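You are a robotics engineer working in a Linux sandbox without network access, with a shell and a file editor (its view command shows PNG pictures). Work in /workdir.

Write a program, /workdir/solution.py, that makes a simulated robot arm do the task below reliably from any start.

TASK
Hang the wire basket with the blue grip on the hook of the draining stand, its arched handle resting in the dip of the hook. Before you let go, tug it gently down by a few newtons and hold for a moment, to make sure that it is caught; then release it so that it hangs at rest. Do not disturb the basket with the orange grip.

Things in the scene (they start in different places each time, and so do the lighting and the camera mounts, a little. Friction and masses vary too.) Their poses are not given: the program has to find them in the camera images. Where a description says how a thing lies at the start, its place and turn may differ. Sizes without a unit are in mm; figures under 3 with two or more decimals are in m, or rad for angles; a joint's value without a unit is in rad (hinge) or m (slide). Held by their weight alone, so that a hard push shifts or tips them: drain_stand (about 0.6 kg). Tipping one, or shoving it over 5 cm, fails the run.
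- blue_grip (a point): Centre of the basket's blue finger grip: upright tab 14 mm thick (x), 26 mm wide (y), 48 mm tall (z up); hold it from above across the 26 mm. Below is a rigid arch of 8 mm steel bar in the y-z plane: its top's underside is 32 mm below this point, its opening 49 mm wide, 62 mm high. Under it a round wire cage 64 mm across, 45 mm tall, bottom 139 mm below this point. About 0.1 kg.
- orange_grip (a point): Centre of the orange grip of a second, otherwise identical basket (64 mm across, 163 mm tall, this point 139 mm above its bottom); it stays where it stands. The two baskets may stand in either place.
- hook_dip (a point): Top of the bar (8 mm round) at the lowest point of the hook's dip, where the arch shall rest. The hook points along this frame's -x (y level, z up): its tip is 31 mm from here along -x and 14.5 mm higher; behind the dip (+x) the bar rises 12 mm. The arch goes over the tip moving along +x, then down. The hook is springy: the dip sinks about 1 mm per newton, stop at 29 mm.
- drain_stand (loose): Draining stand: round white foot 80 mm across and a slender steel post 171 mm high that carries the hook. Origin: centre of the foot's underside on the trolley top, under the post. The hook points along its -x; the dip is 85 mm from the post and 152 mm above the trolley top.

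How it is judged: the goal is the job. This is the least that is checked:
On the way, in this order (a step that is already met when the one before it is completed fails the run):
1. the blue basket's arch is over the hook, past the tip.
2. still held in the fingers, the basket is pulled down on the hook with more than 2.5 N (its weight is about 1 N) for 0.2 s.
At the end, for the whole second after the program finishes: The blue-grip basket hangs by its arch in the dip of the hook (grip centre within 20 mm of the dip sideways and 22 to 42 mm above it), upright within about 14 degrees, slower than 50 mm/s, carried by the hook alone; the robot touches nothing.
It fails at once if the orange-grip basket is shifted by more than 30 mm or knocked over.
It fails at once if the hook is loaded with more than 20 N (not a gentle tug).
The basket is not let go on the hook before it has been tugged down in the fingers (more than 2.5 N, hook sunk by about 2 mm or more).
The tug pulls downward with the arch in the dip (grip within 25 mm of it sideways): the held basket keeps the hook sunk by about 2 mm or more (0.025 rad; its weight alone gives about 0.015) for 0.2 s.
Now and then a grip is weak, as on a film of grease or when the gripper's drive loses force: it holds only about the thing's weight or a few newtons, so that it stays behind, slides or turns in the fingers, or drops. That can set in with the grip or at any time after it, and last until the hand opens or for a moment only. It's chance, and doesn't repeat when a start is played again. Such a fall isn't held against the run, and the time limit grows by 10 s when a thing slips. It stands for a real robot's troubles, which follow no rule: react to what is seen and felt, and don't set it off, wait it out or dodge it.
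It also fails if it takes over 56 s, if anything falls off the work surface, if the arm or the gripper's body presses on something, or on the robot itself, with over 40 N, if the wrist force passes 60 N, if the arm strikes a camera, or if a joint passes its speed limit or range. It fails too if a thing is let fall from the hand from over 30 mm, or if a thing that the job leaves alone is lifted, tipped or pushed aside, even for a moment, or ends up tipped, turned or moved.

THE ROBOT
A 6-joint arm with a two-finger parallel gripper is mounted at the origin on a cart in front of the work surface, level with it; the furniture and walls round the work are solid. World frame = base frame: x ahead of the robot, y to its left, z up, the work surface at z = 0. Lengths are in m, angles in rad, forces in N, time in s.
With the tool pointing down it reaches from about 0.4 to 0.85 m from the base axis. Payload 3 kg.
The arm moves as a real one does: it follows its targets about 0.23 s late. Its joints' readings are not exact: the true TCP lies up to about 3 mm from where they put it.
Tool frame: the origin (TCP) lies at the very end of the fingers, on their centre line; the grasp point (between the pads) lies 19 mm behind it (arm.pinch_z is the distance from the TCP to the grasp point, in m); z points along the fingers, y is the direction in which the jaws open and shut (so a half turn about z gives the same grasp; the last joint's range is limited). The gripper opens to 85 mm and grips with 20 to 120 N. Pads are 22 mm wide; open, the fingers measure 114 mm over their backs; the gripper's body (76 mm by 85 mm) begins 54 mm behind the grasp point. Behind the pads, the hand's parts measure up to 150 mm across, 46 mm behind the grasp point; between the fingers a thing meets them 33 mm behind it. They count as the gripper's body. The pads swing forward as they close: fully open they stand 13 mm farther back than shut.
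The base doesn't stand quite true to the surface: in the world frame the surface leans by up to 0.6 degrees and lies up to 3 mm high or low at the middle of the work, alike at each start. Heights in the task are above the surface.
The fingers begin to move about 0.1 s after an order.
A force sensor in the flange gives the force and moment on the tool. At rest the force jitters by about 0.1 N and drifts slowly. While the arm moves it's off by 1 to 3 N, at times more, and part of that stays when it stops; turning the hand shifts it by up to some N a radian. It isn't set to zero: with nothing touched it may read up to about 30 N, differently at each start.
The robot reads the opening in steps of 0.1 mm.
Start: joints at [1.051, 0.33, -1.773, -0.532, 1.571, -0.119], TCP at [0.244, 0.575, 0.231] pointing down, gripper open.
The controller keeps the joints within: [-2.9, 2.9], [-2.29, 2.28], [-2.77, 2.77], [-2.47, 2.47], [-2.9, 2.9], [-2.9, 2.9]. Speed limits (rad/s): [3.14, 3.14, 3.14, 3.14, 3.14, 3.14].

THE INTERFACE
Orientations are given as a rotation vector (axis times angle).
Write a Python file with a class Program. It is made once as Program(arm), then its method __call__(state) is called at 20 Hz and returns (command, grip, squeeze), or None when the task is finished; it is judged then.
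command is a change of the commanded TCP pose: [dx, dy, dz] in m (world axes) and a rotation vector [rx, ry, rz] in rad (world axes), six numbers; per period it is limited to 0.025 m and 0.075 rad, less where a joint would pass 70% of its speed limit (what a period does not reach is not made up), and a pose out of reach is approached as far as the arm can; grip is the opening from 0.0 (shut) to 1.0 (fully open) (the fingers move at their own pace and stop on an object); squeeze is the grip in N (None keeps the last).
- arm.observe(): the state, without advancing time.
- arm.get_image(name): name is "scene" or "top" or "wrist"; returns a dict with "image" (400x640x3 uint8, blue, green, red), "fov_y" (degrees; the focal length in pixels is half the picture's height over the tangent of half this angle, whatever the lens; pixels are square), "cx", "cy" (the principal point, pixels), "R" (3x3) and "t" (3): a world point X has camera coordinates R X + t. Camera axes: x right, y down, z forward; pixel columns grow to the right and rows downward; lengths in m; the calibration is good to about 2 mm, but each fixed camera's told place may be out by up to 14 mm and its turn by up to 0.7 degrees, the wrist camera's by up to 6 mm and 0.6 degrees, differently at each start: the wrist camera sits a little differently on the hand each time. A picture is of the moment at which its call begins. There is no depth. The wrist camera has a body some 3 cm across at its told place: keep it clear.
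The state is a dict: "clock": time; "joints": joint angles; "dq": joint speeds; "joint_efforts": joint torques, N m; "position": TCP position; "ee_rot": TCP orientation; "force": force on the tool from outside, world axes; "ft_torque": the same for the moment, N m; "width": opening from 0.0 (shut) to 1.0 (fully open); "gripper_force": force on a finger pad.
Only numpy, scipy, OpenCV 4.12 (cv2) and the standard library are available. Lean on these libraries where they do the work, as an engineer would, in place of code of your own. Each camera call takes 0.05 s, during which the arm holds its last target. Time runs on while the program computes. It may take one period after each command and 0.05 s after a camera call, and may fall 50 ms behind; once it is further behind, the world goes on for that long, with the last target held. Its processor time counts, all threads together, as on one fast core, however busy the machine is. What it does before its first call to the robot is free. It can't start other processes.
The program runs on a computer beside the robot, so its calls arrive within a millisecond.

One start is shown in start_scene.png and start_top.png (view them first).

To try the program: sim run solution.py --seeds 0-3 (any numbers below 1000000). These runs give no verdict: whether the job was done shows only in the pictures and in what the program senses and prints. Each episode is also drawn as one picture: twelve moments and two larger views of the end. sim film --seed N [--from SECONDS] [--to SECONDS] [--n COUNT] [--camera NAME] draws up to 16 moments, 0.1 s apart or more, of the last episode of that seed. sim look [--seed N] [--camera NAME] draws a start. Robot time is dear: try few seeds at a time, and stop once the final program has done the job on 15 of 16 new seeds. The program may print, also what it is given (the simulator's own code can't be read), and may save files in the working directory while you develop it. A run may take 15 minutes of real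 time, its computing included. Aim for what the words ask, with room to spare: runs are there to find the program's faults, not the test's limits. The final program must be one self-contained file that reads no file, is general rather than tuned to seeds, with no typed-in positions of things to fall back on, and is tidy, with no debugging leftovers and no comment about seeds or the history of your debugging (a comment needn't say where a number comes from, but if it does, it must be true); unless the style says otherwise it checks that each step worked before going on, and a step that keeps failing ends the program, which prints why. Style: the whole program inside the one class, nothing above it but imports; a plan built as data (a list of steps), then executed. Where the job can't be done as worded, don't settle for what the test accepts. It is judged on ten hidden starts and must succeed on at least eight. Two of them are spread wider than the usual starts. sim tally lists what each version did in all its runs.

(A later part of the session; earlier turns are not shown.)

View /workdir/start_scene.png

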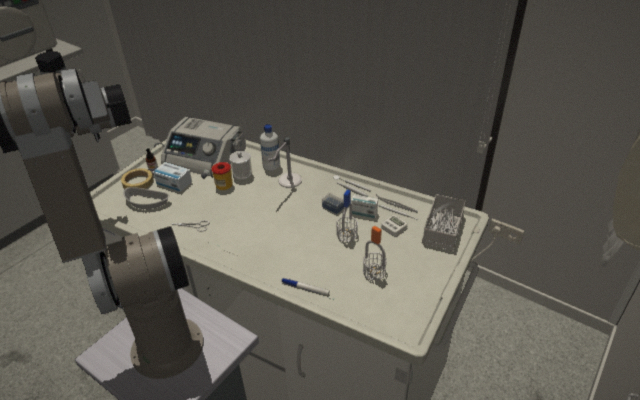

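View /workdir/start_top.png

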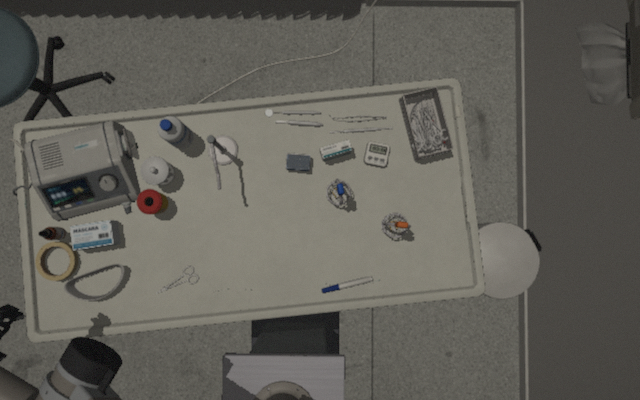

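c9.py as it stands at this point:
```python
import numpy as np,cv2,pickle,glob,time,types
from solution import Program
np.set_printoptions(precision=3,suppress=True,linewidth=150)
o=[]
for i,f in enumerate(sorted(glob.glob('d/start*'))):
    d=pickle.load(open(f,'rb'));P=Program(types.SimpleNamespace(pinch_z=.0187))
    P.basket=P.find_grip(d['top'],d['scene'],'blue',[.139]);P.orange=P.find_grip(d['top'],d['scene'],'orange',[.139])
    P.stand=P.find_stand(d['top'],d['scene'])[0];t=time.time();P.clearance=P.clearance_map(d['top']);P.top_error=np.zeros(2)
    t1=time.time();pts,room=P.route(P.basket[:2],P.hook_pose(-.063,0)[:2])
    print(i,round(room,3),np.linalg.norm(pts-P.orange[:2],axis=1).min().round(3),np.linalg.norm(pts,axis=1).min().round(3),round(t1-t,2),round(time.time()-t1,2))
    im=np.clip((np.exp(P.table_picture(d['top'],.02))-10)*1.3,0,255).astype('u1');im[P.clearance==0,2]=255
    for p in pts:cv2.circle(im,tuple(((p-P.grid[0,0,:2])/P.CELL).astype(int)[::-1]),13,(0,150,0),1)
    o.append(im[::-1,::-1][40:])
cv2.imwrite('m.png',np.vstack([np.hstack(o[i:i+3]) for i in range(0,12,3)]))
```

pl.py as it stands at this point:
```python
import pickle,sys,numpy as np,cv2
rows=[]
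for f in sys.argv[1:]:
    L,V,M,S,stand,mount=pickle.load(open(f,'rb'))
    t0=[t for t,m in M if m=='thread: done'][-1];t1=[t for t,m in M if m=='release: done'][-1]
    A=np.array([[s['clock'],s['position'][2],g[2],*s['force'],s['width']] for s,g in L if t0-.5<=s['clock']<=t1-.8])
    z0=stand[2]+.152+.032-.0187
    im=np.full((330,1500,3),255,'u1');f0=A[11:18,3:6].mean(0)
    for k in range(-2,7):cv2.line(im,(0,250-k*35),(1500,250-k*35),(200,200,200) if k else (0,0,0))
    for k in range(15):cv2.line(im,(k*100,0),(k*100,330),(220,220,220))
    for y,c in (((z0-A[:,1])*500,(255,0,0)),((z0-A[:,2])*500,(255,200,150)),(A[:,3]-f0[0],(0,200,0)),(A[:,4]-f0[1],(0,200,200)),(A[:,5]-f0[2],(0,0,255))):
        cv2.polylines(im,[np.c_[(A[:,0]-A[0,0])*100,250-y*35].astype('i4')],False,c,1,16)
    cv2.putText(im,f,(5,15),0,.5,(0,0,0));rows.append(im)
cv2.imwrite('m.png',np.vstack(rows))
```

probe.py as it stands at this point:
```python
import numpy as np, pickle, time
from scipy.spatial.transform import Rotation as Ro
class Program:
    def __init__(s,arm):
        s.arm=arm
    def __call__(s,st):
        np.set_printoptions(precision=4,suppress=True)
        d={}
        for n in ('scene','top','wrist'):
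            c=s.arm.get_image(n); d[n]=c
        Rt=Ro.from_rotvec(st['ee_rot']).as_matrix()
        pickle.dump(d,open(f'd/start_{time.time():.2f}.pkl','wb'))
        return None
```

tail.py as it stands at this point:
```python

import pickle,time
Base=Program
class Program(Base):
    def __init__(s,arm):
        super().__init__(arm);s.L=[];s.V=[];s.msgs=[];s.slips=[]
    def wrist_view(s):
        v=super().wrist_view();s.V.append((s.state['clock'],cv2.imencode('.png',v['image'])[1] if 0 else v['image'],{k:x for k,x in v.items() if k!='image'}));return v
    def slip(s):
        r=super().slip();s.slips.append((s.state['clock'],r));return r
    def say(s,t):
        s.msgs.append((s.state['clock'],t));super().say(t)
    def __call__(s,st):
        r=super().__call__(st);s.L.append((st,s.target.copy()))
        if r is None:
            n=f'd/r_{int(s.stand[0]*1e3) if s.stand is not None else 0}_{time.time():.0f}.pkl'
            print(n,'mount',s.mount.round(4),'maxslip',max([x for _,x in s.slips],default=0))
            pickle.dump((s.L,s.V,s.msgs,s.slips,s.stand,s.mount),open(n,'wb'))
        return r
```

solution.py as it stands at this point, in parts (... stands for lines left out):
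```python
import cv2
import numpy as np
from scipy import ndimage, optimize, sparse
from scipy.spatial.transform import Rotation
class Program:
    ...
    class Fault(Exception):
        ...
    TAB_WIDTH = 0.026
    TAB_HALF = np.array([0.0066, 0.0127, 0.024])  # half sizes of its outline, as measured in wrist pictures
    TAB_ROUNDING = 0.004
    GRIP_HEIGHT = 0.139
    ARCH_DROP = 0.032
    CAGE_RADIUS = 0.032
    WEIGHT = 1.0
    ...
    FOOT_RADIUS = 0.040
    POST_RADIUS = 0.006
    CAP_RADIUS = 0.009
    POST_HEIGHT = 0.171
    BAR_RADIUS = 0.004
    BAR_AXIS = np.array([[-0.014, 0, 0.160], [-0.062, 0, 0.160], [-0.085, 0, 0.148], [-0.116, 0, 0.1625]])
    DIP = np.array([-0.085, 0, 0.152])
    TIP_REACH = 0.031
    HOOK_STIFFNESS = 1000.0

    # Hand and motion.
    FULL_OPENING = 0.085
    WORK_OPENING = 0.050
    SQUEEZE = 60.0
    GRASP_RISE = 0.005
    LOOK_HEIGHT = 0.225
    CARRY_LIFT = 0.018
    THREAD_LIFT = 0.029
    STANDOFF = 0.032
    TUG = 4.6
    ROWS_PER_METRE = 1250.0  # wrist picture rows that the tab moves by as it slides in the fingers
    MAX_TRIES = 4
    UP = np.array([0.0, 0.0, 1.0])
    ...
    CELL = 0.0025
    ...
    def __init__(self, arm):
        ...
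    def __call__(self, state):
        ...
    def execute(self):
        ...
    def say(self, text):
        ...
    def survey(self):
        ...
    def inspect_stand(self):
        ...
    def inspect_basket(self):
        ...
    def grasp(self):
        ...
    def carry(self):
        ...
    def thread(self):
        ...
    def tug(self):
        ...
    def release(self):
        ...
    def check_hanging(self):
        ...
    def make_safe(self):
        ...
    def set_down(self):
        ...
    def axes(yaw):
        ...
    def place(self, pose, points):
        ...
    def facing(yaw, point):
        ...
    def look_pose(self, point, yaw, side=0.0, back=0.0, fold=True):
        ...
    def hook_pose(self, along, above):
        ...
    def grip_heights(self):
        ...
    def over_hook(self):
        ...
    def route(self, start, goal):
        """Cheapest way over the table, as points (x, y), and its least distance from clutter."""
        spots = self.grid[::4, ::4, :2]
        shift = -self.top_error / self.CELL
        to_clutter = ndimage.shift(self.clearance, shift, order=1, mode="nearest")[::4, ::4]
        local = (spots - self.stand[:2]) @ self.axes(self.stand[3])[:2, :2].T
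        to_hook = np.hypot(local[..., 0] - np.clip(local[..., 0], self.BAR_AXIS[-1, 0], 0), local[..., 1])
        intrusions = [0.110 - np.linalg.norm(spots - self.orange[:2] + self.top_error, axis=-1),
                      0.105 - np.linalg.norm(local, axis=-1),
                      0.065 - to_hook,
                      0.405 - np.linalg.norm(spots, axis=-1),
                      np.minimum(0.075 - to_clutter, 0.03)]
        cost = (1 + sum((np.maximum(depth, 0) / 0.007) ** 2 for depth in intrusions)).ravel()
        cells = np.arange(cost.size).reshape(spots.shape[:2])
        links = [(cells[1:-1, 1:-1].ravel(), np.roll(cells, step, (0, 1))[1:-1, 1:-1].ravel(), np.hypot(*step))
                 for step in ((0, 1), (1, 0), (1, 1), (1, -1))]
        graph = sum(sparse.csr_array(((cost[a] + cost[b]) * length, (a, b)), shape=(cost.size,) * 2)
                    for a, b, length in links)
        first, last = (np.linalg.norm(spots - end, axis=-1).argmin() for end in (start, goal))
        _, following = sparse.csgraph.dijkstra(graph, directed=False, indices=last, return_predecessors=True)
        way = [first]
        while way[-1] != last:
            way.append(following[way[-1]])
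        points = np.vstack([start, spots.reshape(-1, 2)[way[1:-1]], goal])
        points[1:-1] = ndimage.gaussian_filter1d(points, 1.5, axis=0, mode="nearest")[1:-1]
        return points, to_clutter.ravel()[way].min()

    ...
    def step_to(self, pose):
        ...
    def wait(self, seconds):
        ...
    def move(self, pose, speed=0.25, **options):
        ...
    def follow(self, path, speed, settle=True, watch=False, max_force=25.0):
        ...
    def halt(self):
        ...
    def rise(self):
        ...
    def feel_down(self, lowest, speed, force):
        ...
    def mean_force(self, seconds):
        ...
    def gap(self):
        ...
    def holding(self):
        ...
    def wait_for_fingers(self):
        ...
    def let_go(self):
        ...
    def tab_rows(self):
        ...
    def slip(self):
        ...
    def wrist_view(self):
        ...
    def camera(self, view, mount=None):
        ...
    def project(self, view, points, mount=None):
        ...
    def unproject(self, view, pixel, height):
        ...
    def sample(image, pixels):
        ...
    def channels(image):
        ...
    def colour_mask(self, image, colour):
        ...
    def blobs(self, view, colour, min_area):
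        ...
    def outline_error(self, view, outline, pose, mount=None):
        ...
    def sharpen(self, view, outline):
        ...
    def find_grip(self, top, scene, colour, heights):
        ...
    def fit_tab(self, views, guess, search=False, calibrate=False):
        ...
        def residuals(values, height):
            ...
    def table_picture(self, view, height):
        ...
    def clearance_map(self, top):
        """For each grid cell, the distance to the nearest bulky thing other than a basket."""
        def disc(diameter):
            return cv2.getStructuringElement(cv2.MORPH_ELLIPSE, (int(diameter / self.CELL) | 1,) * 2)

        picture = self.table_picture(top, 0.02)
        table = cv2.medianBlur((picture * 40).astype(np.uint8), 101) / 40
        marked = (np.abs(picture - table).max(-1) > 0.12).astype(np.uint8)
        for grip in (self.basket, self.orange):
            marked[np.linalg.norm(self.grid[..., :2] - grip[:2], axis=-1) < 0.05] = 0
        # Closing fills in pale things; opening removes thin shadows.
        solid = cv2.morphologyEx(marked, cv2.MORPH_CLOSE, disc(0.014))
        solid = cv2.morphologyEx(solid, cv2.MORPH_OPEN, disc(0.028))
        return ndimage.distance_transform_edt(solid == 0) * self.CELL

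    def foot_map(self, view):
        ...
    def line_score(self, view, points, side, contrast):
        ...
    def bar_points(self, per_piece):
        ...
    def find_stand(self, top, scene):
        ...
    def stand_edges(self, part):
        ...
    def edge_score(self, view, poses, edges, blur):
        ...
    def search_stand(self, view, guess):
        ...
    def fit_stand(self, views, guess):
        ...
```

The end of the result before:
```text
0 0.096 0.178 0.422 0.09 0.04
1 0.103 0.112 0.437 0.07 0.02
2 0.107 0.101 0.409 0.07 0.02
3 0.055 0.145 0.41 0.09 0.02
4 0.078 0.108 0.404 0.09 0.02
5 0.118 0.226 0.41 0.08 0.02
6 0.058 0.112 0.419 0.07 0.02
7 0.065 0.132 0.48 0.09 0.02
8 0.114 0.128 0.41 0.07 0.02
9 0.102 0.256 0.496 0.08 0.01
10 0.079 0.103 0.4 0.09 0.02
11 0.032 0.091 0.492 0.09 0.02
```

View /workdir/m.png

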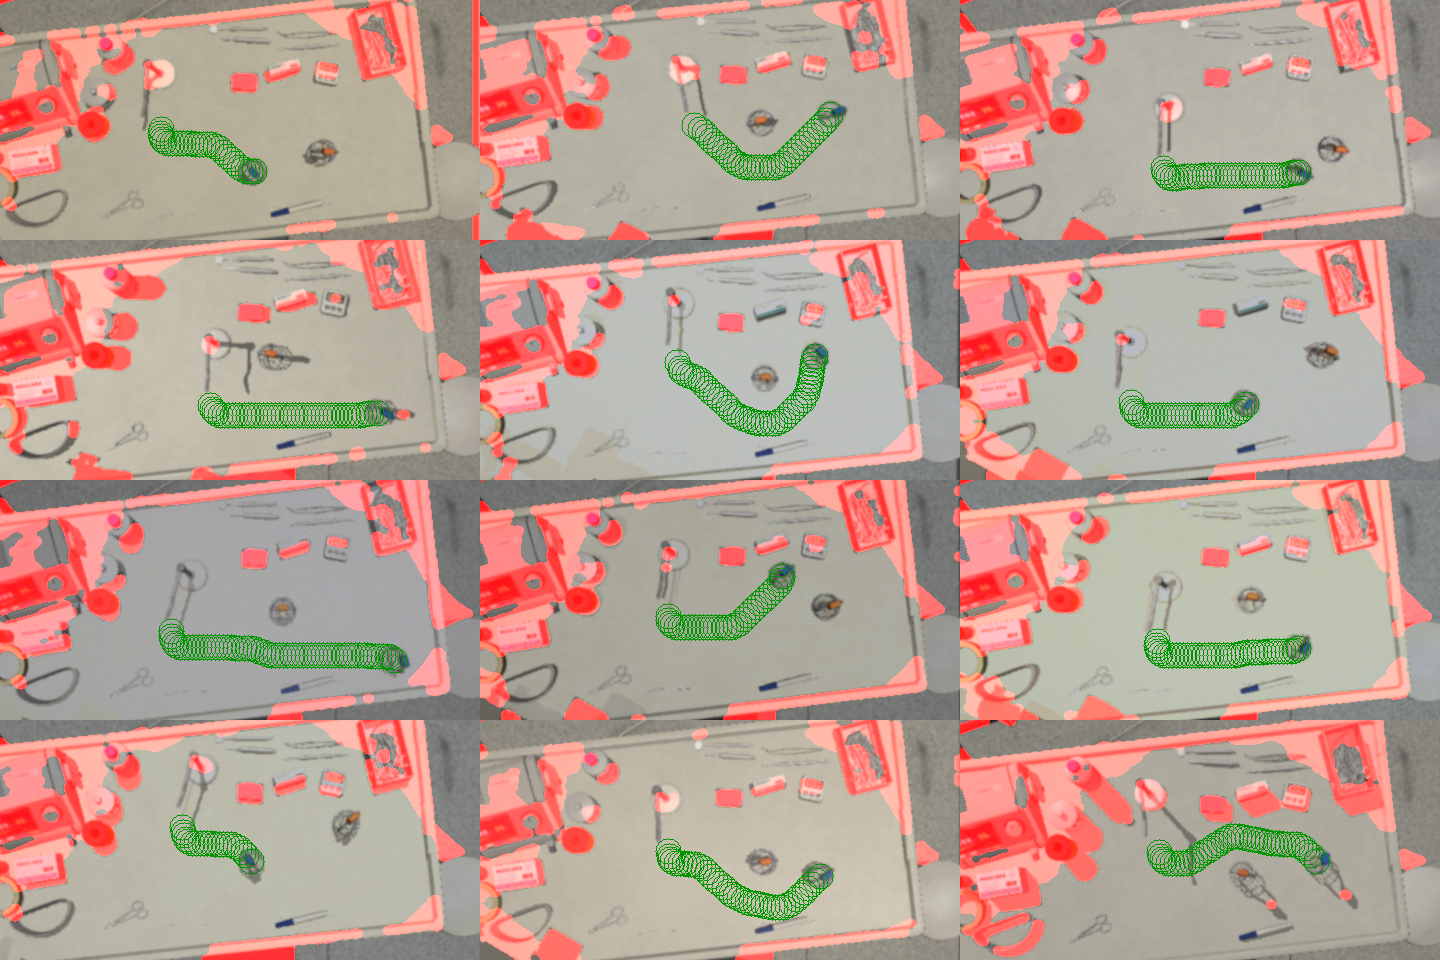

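```bash
cd /workdir; python3 - <<'E'
s=open('solution.py').read()
s=s.replace('.max(-1) > 0.12).astype','.max(-1) > 0.08).astype').replace('disc(0.014)','disc(0.02)').replace('disc(0.028)','disc(0.024)')
s=s.replace('''        return ndimage.distance_transform_edt(solid == 0) * self.CELL''','''        _, labels, stats, _ = cv2.connectedComponentsWithStats(solid)
        bulky = solid & (stats[labels, cv2.CC_STAT_AREA] * self.CELL ** 2 > 0.035 ** 2)
        return ndimage.distance_transform_edt(bulky == 0) * self.CELL''').replace('opening removes thin shadows.','opening and the size limit drop thin and small shadows.')
s=s.replace('CARRY_LIFT = 0.018','CARRY_LIFT = 0.023').replace('0.065 - to_hook','0.055 - to_hook')
open('solution.py','w').write(s)
E
python3 c9.py
sed -i "s/cv2.imencode('.png',v\['image'\])\[1\] if 0 else v\['image'\]/v['image'] if s.in_hand is None else None/" tail.py; cat solution.py tail.py > dev.py; sim run dev.py --seeds 8-13; python3 pl.py d/r_*  >/dev/null; cp m.png m2.png; python3 c9.py >/dev/null
```

View /workdir/m.png

View /workdir/m2.png

```text
0 0.085 0.178 0.423 0.1 0.03
1 0.092 0.112 0.437 0.08 0.02
2 0.038 0.101 0.407 0.08 0.02
3 0.078 0.135 0.42 0.08 0.01
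4 0.06 0.108 0.404 0.08 0.01
5 0.085 0.226 0.42 0.06 0.01
6 0.049 0.112 0.419 0.08 0.01
7 0.038 0.132 0.47 0.09 0.02
8 0.085 0.127 0.42 0.07 0.01
9 0.093 0.256 0.496 0.09 0.02
10 0.078 0.103 0.4 0.09 0.02
11 0.032 0.091 0.501 0.09 0.02
seed 8: ran (22.24 s, 0.29 s of it while the program computed)
  peaks (forces smoothed over 0.04 s; joint_speed as a share of its limit): {'wrist_N': 4.01, 'joint_speed': 0.42}
  printed:
      0.5 s  survey: done
      3.2 s  inspect_stand: done
      6.2 s  stand at [ 0.583  0.089  0.002 -0.194], match 0.59
      6.2 s  blue grip at [ 0.429 -0.24   0.139  0.912]
      6.2 s  inspect_basket: done
      7.8 s  grasp: done
     12.0 s  carry: done
     14.2 s  thread: done
     19.0 s  tugged with 4.4 N
     19.0 s  tug: done
     20.6 s  release: done
     20.9 s  grip hangs [-0.8  0.2 -5.2] mm from its place
     20.9 s  check_hanging: done
    d/r_582_1799218242.pkl mount [ 0.0032  0.0027 -0.0003 -0.0015  0.0034  0.0008] maxslip 1
seed 9: ran (21.05 s, 0.25 s of it while the program computed)
  peaks (forces smoothed over 0.04 s; joint_speed as a share of its limit): {'wrist_N': 5.3, 'joint_speed': 0.47}
  printed:
      0.5 s  survey: done
      3.5 s  inspect_stand: done
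      6.2 s  stand at [ 0.715  0.088  0.004 -0.298], match 0.57
      6.2 s  blue grip at [ 0.48  -0.037  0.138 -0.9  ]
      6.2 s  inspect_basket: done
      7.8 s  grasp: done
     10.8 s  carry: done
     13.0 s  thread: done
     17.9 s  tugged with 5.0 N
     17.9 s  tug: done
     19.4 s  release: done
     19.7 s  grip hangs [-0.8  0.  -3.6] mm from its place
     19.7 s  check_hanging: done
    d/r_715_1799218178.pkl mount [ 0.003  -0.002  -0.0011  0.0014  0.0021  0.0003] maxslip 0
seed 10: ran (22.57 s, 0.27 s of it while the program computed)
  peaks (forces smoothed over 0.04 s; joint_speed as a share of its limit): {'wrist_N': 3.74, 'joint_speed': 0.43}
  printed:
      0.5 s  survey: done
      3.2 s  inspect_stand: done
      6.3 s  stand at [ 0.654  0.128 -0.002  0.051], match 0.57
      6.3 s  blue grip at [ 0.459 -0.258  0.137  0.544]
      6.3 s  inspect_basket: done
      8.0 s  grasp: done
     12.8 s  carry: done
     14.9 s  thread: done
     19.4 s  tugged with 4.7 N
     19.4 s  tug: done
     21.0 s  release: done
     21.2 s  grip hangs [-0.2  0.1 -3.6] mm from its place
     21.2 s  check_hanging: done
    d/r_654_1799217993.pkl mount [ 0.0046  0.0043 -0.0002 -0.0012 -0.0012 -0.0001] maxslip 1
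seed 11: ran (22.21 s, 0.31 s of it while the program computed)
  peaks (forces smoothed over 0.04 s; joint_speed as a share of its limit): {'wrist_N': 4.19, 'joint_speed': 0.43}
  printed:
      0.5 s  survey: done
      3.2 s  inspect_stand: done
      6.2 s  stand at [ 0.683  0.125 -0.002  0.095], match 0.53
      6.2 s  blue grip at [ 0.511 -0.293  0.139 -1.583]
      6.2 s  inspect_basket: done
      7.8 s  grasp: done
     13.1 s  carry: done
     15.1 s  thread: done
     19.1 s  tugged with 4.5 N
     19.1 s  tug: done
     20.6 s  release: done
     20.9 s  grip hangs [ 0.1  0.4 -3.1] mm from its place
     20.9 s  check_hanging: done
    d/r_682_1799218267.pkl mount [ 0.0062 -0.0004 -0.0002  0.0003  0.008   0.0008] maxslip 1
seed 12: ran (4.9 s)
  peaks (forces smoothed over 0.04 s; joint_speed as a share of its limit): {'wrist_N': 0.02, 'joint_speed': 0.0}
  printed:
      0.5 s  survey: no upright blue grip in sight
      1.4 s  survey: no upright blue grip in sight
      2.3 s  survey: no upright blue grip in sight
      3.2 s  survey: no upright blue grip in sight
      3.6 s  giving up, survey keeps failing: no upright blue grip in sight
    d/r_0_1799218037.pkl mount [0. 0. 0. 0. 0. 0.] maxslip 0
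seed 13: ran (22.09 s, 0.29 s of it while the program computed)
  peaks (forces smoothed over 0.04 s; joint_speed as a share of its limit): {'wrist_N': 3.77, 'joint_speed': 0.39}
  printed:
      0.5 s  survey: done
      3.4 s  inspect_stand: done
      6.2 s  stand at [ 0.624  0.19   0.003 -0.254], match 0.56
      6.2 s  blue grip at [ 0.47  -0.176  0.145  1.552]
      6.2 s  inspect_basket: done
      7.8 s  grasp: done
     13.0 s  carry: done
     15.0 s  thread: done
     18.9 s  tugged with 4.8 N
     18.9 s  tug: done
     20.5 s  release: done
     20.7 s  grip hangs [-0.1  0.1 -0.6] mm from its place
     20.7 s  check_hanging: done
    d/r_623_1799218259.pkl mount [ 0.0005 -0.0016  0.0002  0.0028  0.0057  0.0006] maxslip 0
seed 8 drawn, picture: /workdir/pics/film_31_8.png
seed 9 drawn, picture: /workdir/pics/film_31_9.png
seed 10 drawn, picture: /workdir/pics/film_31_10.png
seed 11 drawn, picture: /workdir/pics/film_31_11.png
seed 12 drawn, picture: /workdir/pics/film_31_12.png
seed 13 drawn, picture: /workdir/pics/film_31_13.png
6 run
Traceback (most recent call last):
  File "/workdir/pl.py", line 5, in <module>
    t0=[t for t,m in M if m=='thread: done'][-1];t1=[t for t,m in M if m=='release: done'][-1]
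       ~~~~~~~~~~~~~~~~~~~~~~~~~~~~~~~~~~~~~^^^^
IndexError: list index out of range
```

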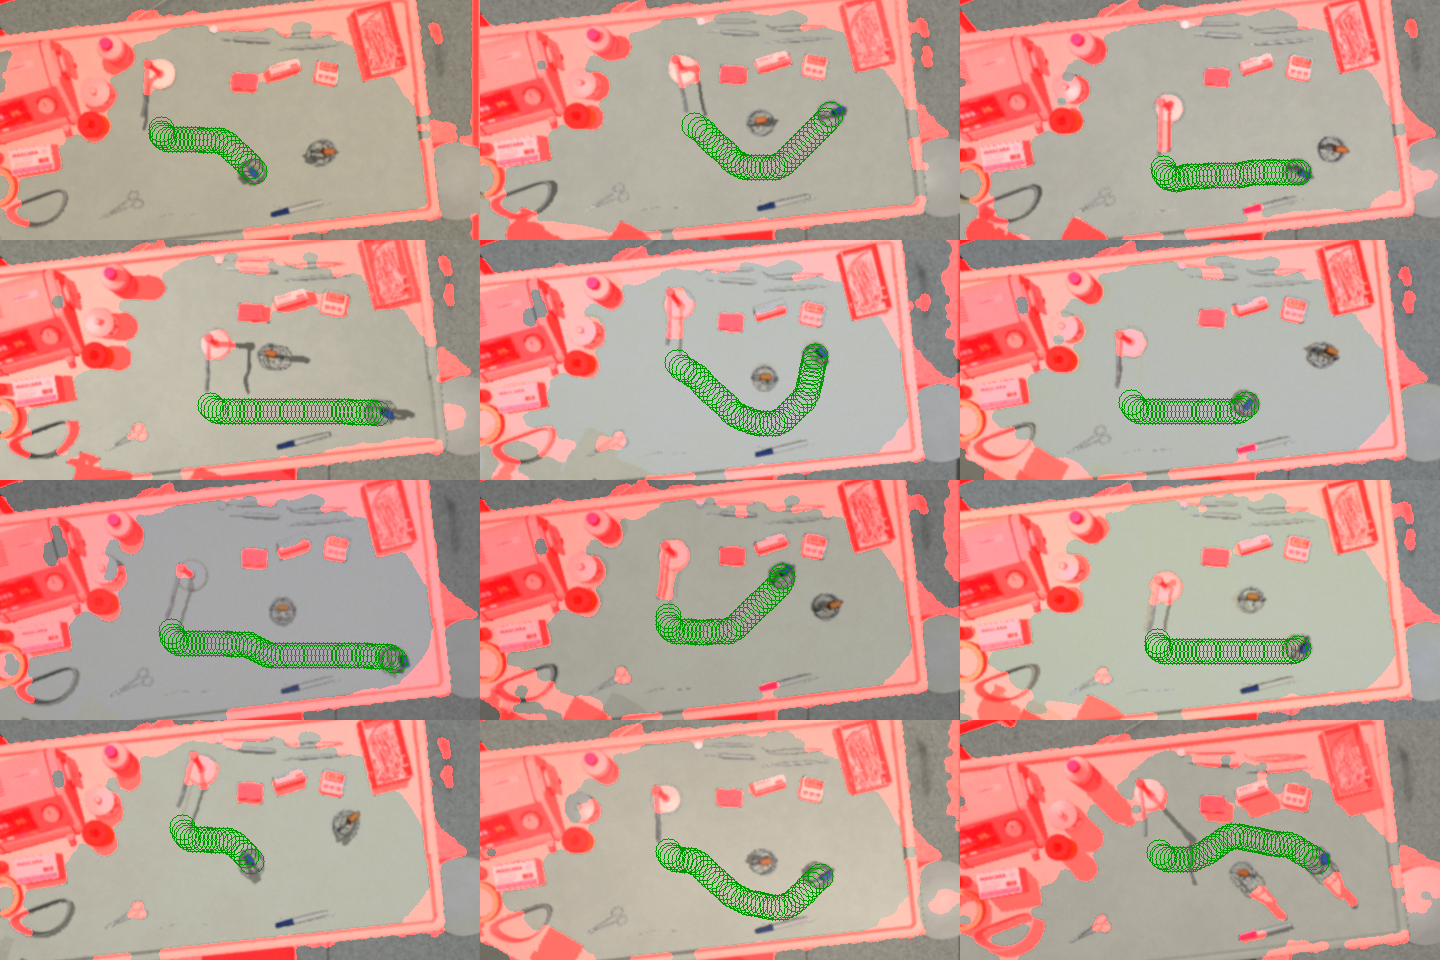

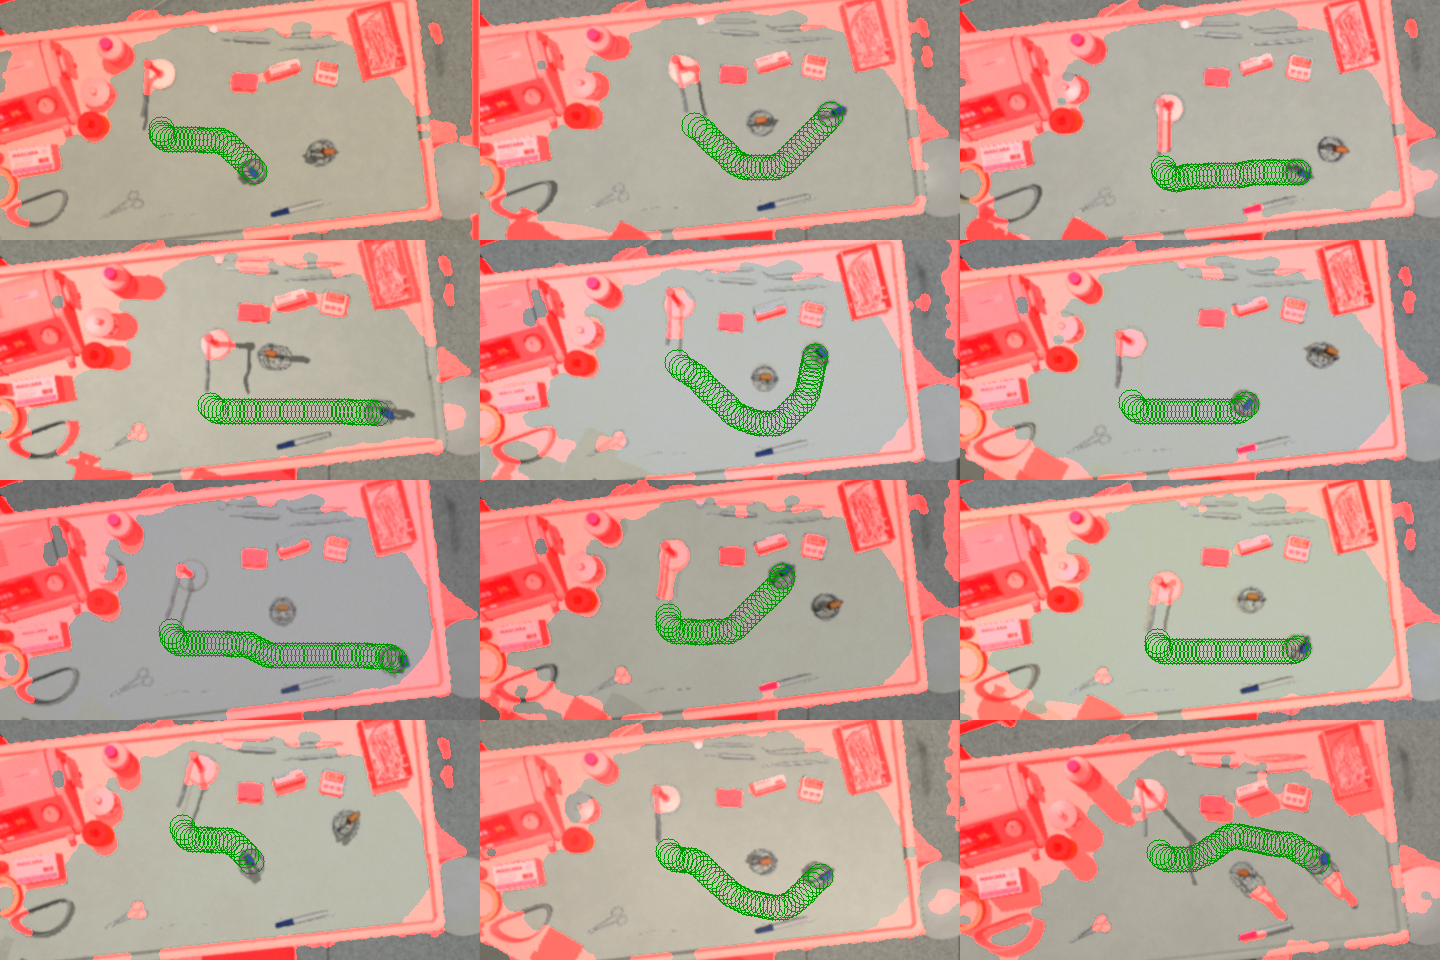

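```bash
cd /workdir; mv d/r_* old/; mkdir -p d/s; sim run probe.py --seeds 12 >/dev/null; cat > c10.py <<'E'
import numpy as np,cv2,pickle,glob,types
from solution import Program
f=sorted(glob.glob('d/start*'))[-1];d=pickle.load(open(f,'rb'));P=Program(types.SimpleNamespace(pinch_z=.0187));o=[]
for n in('top','scene'):
    im=d[n]['image'].copy();im[P.colour_mask(im,'blue')]=(0,255,0);o.append(np.hstack([d[n]['image'][100:330,200:480],im[100:330,200:480]]))
cv2.imwrite('m.png',cv2.resize(np.vstack(o),None,fx=3,fy=3,interpolation=0))
E
python3 c10.py
```

View /workdir/m.png

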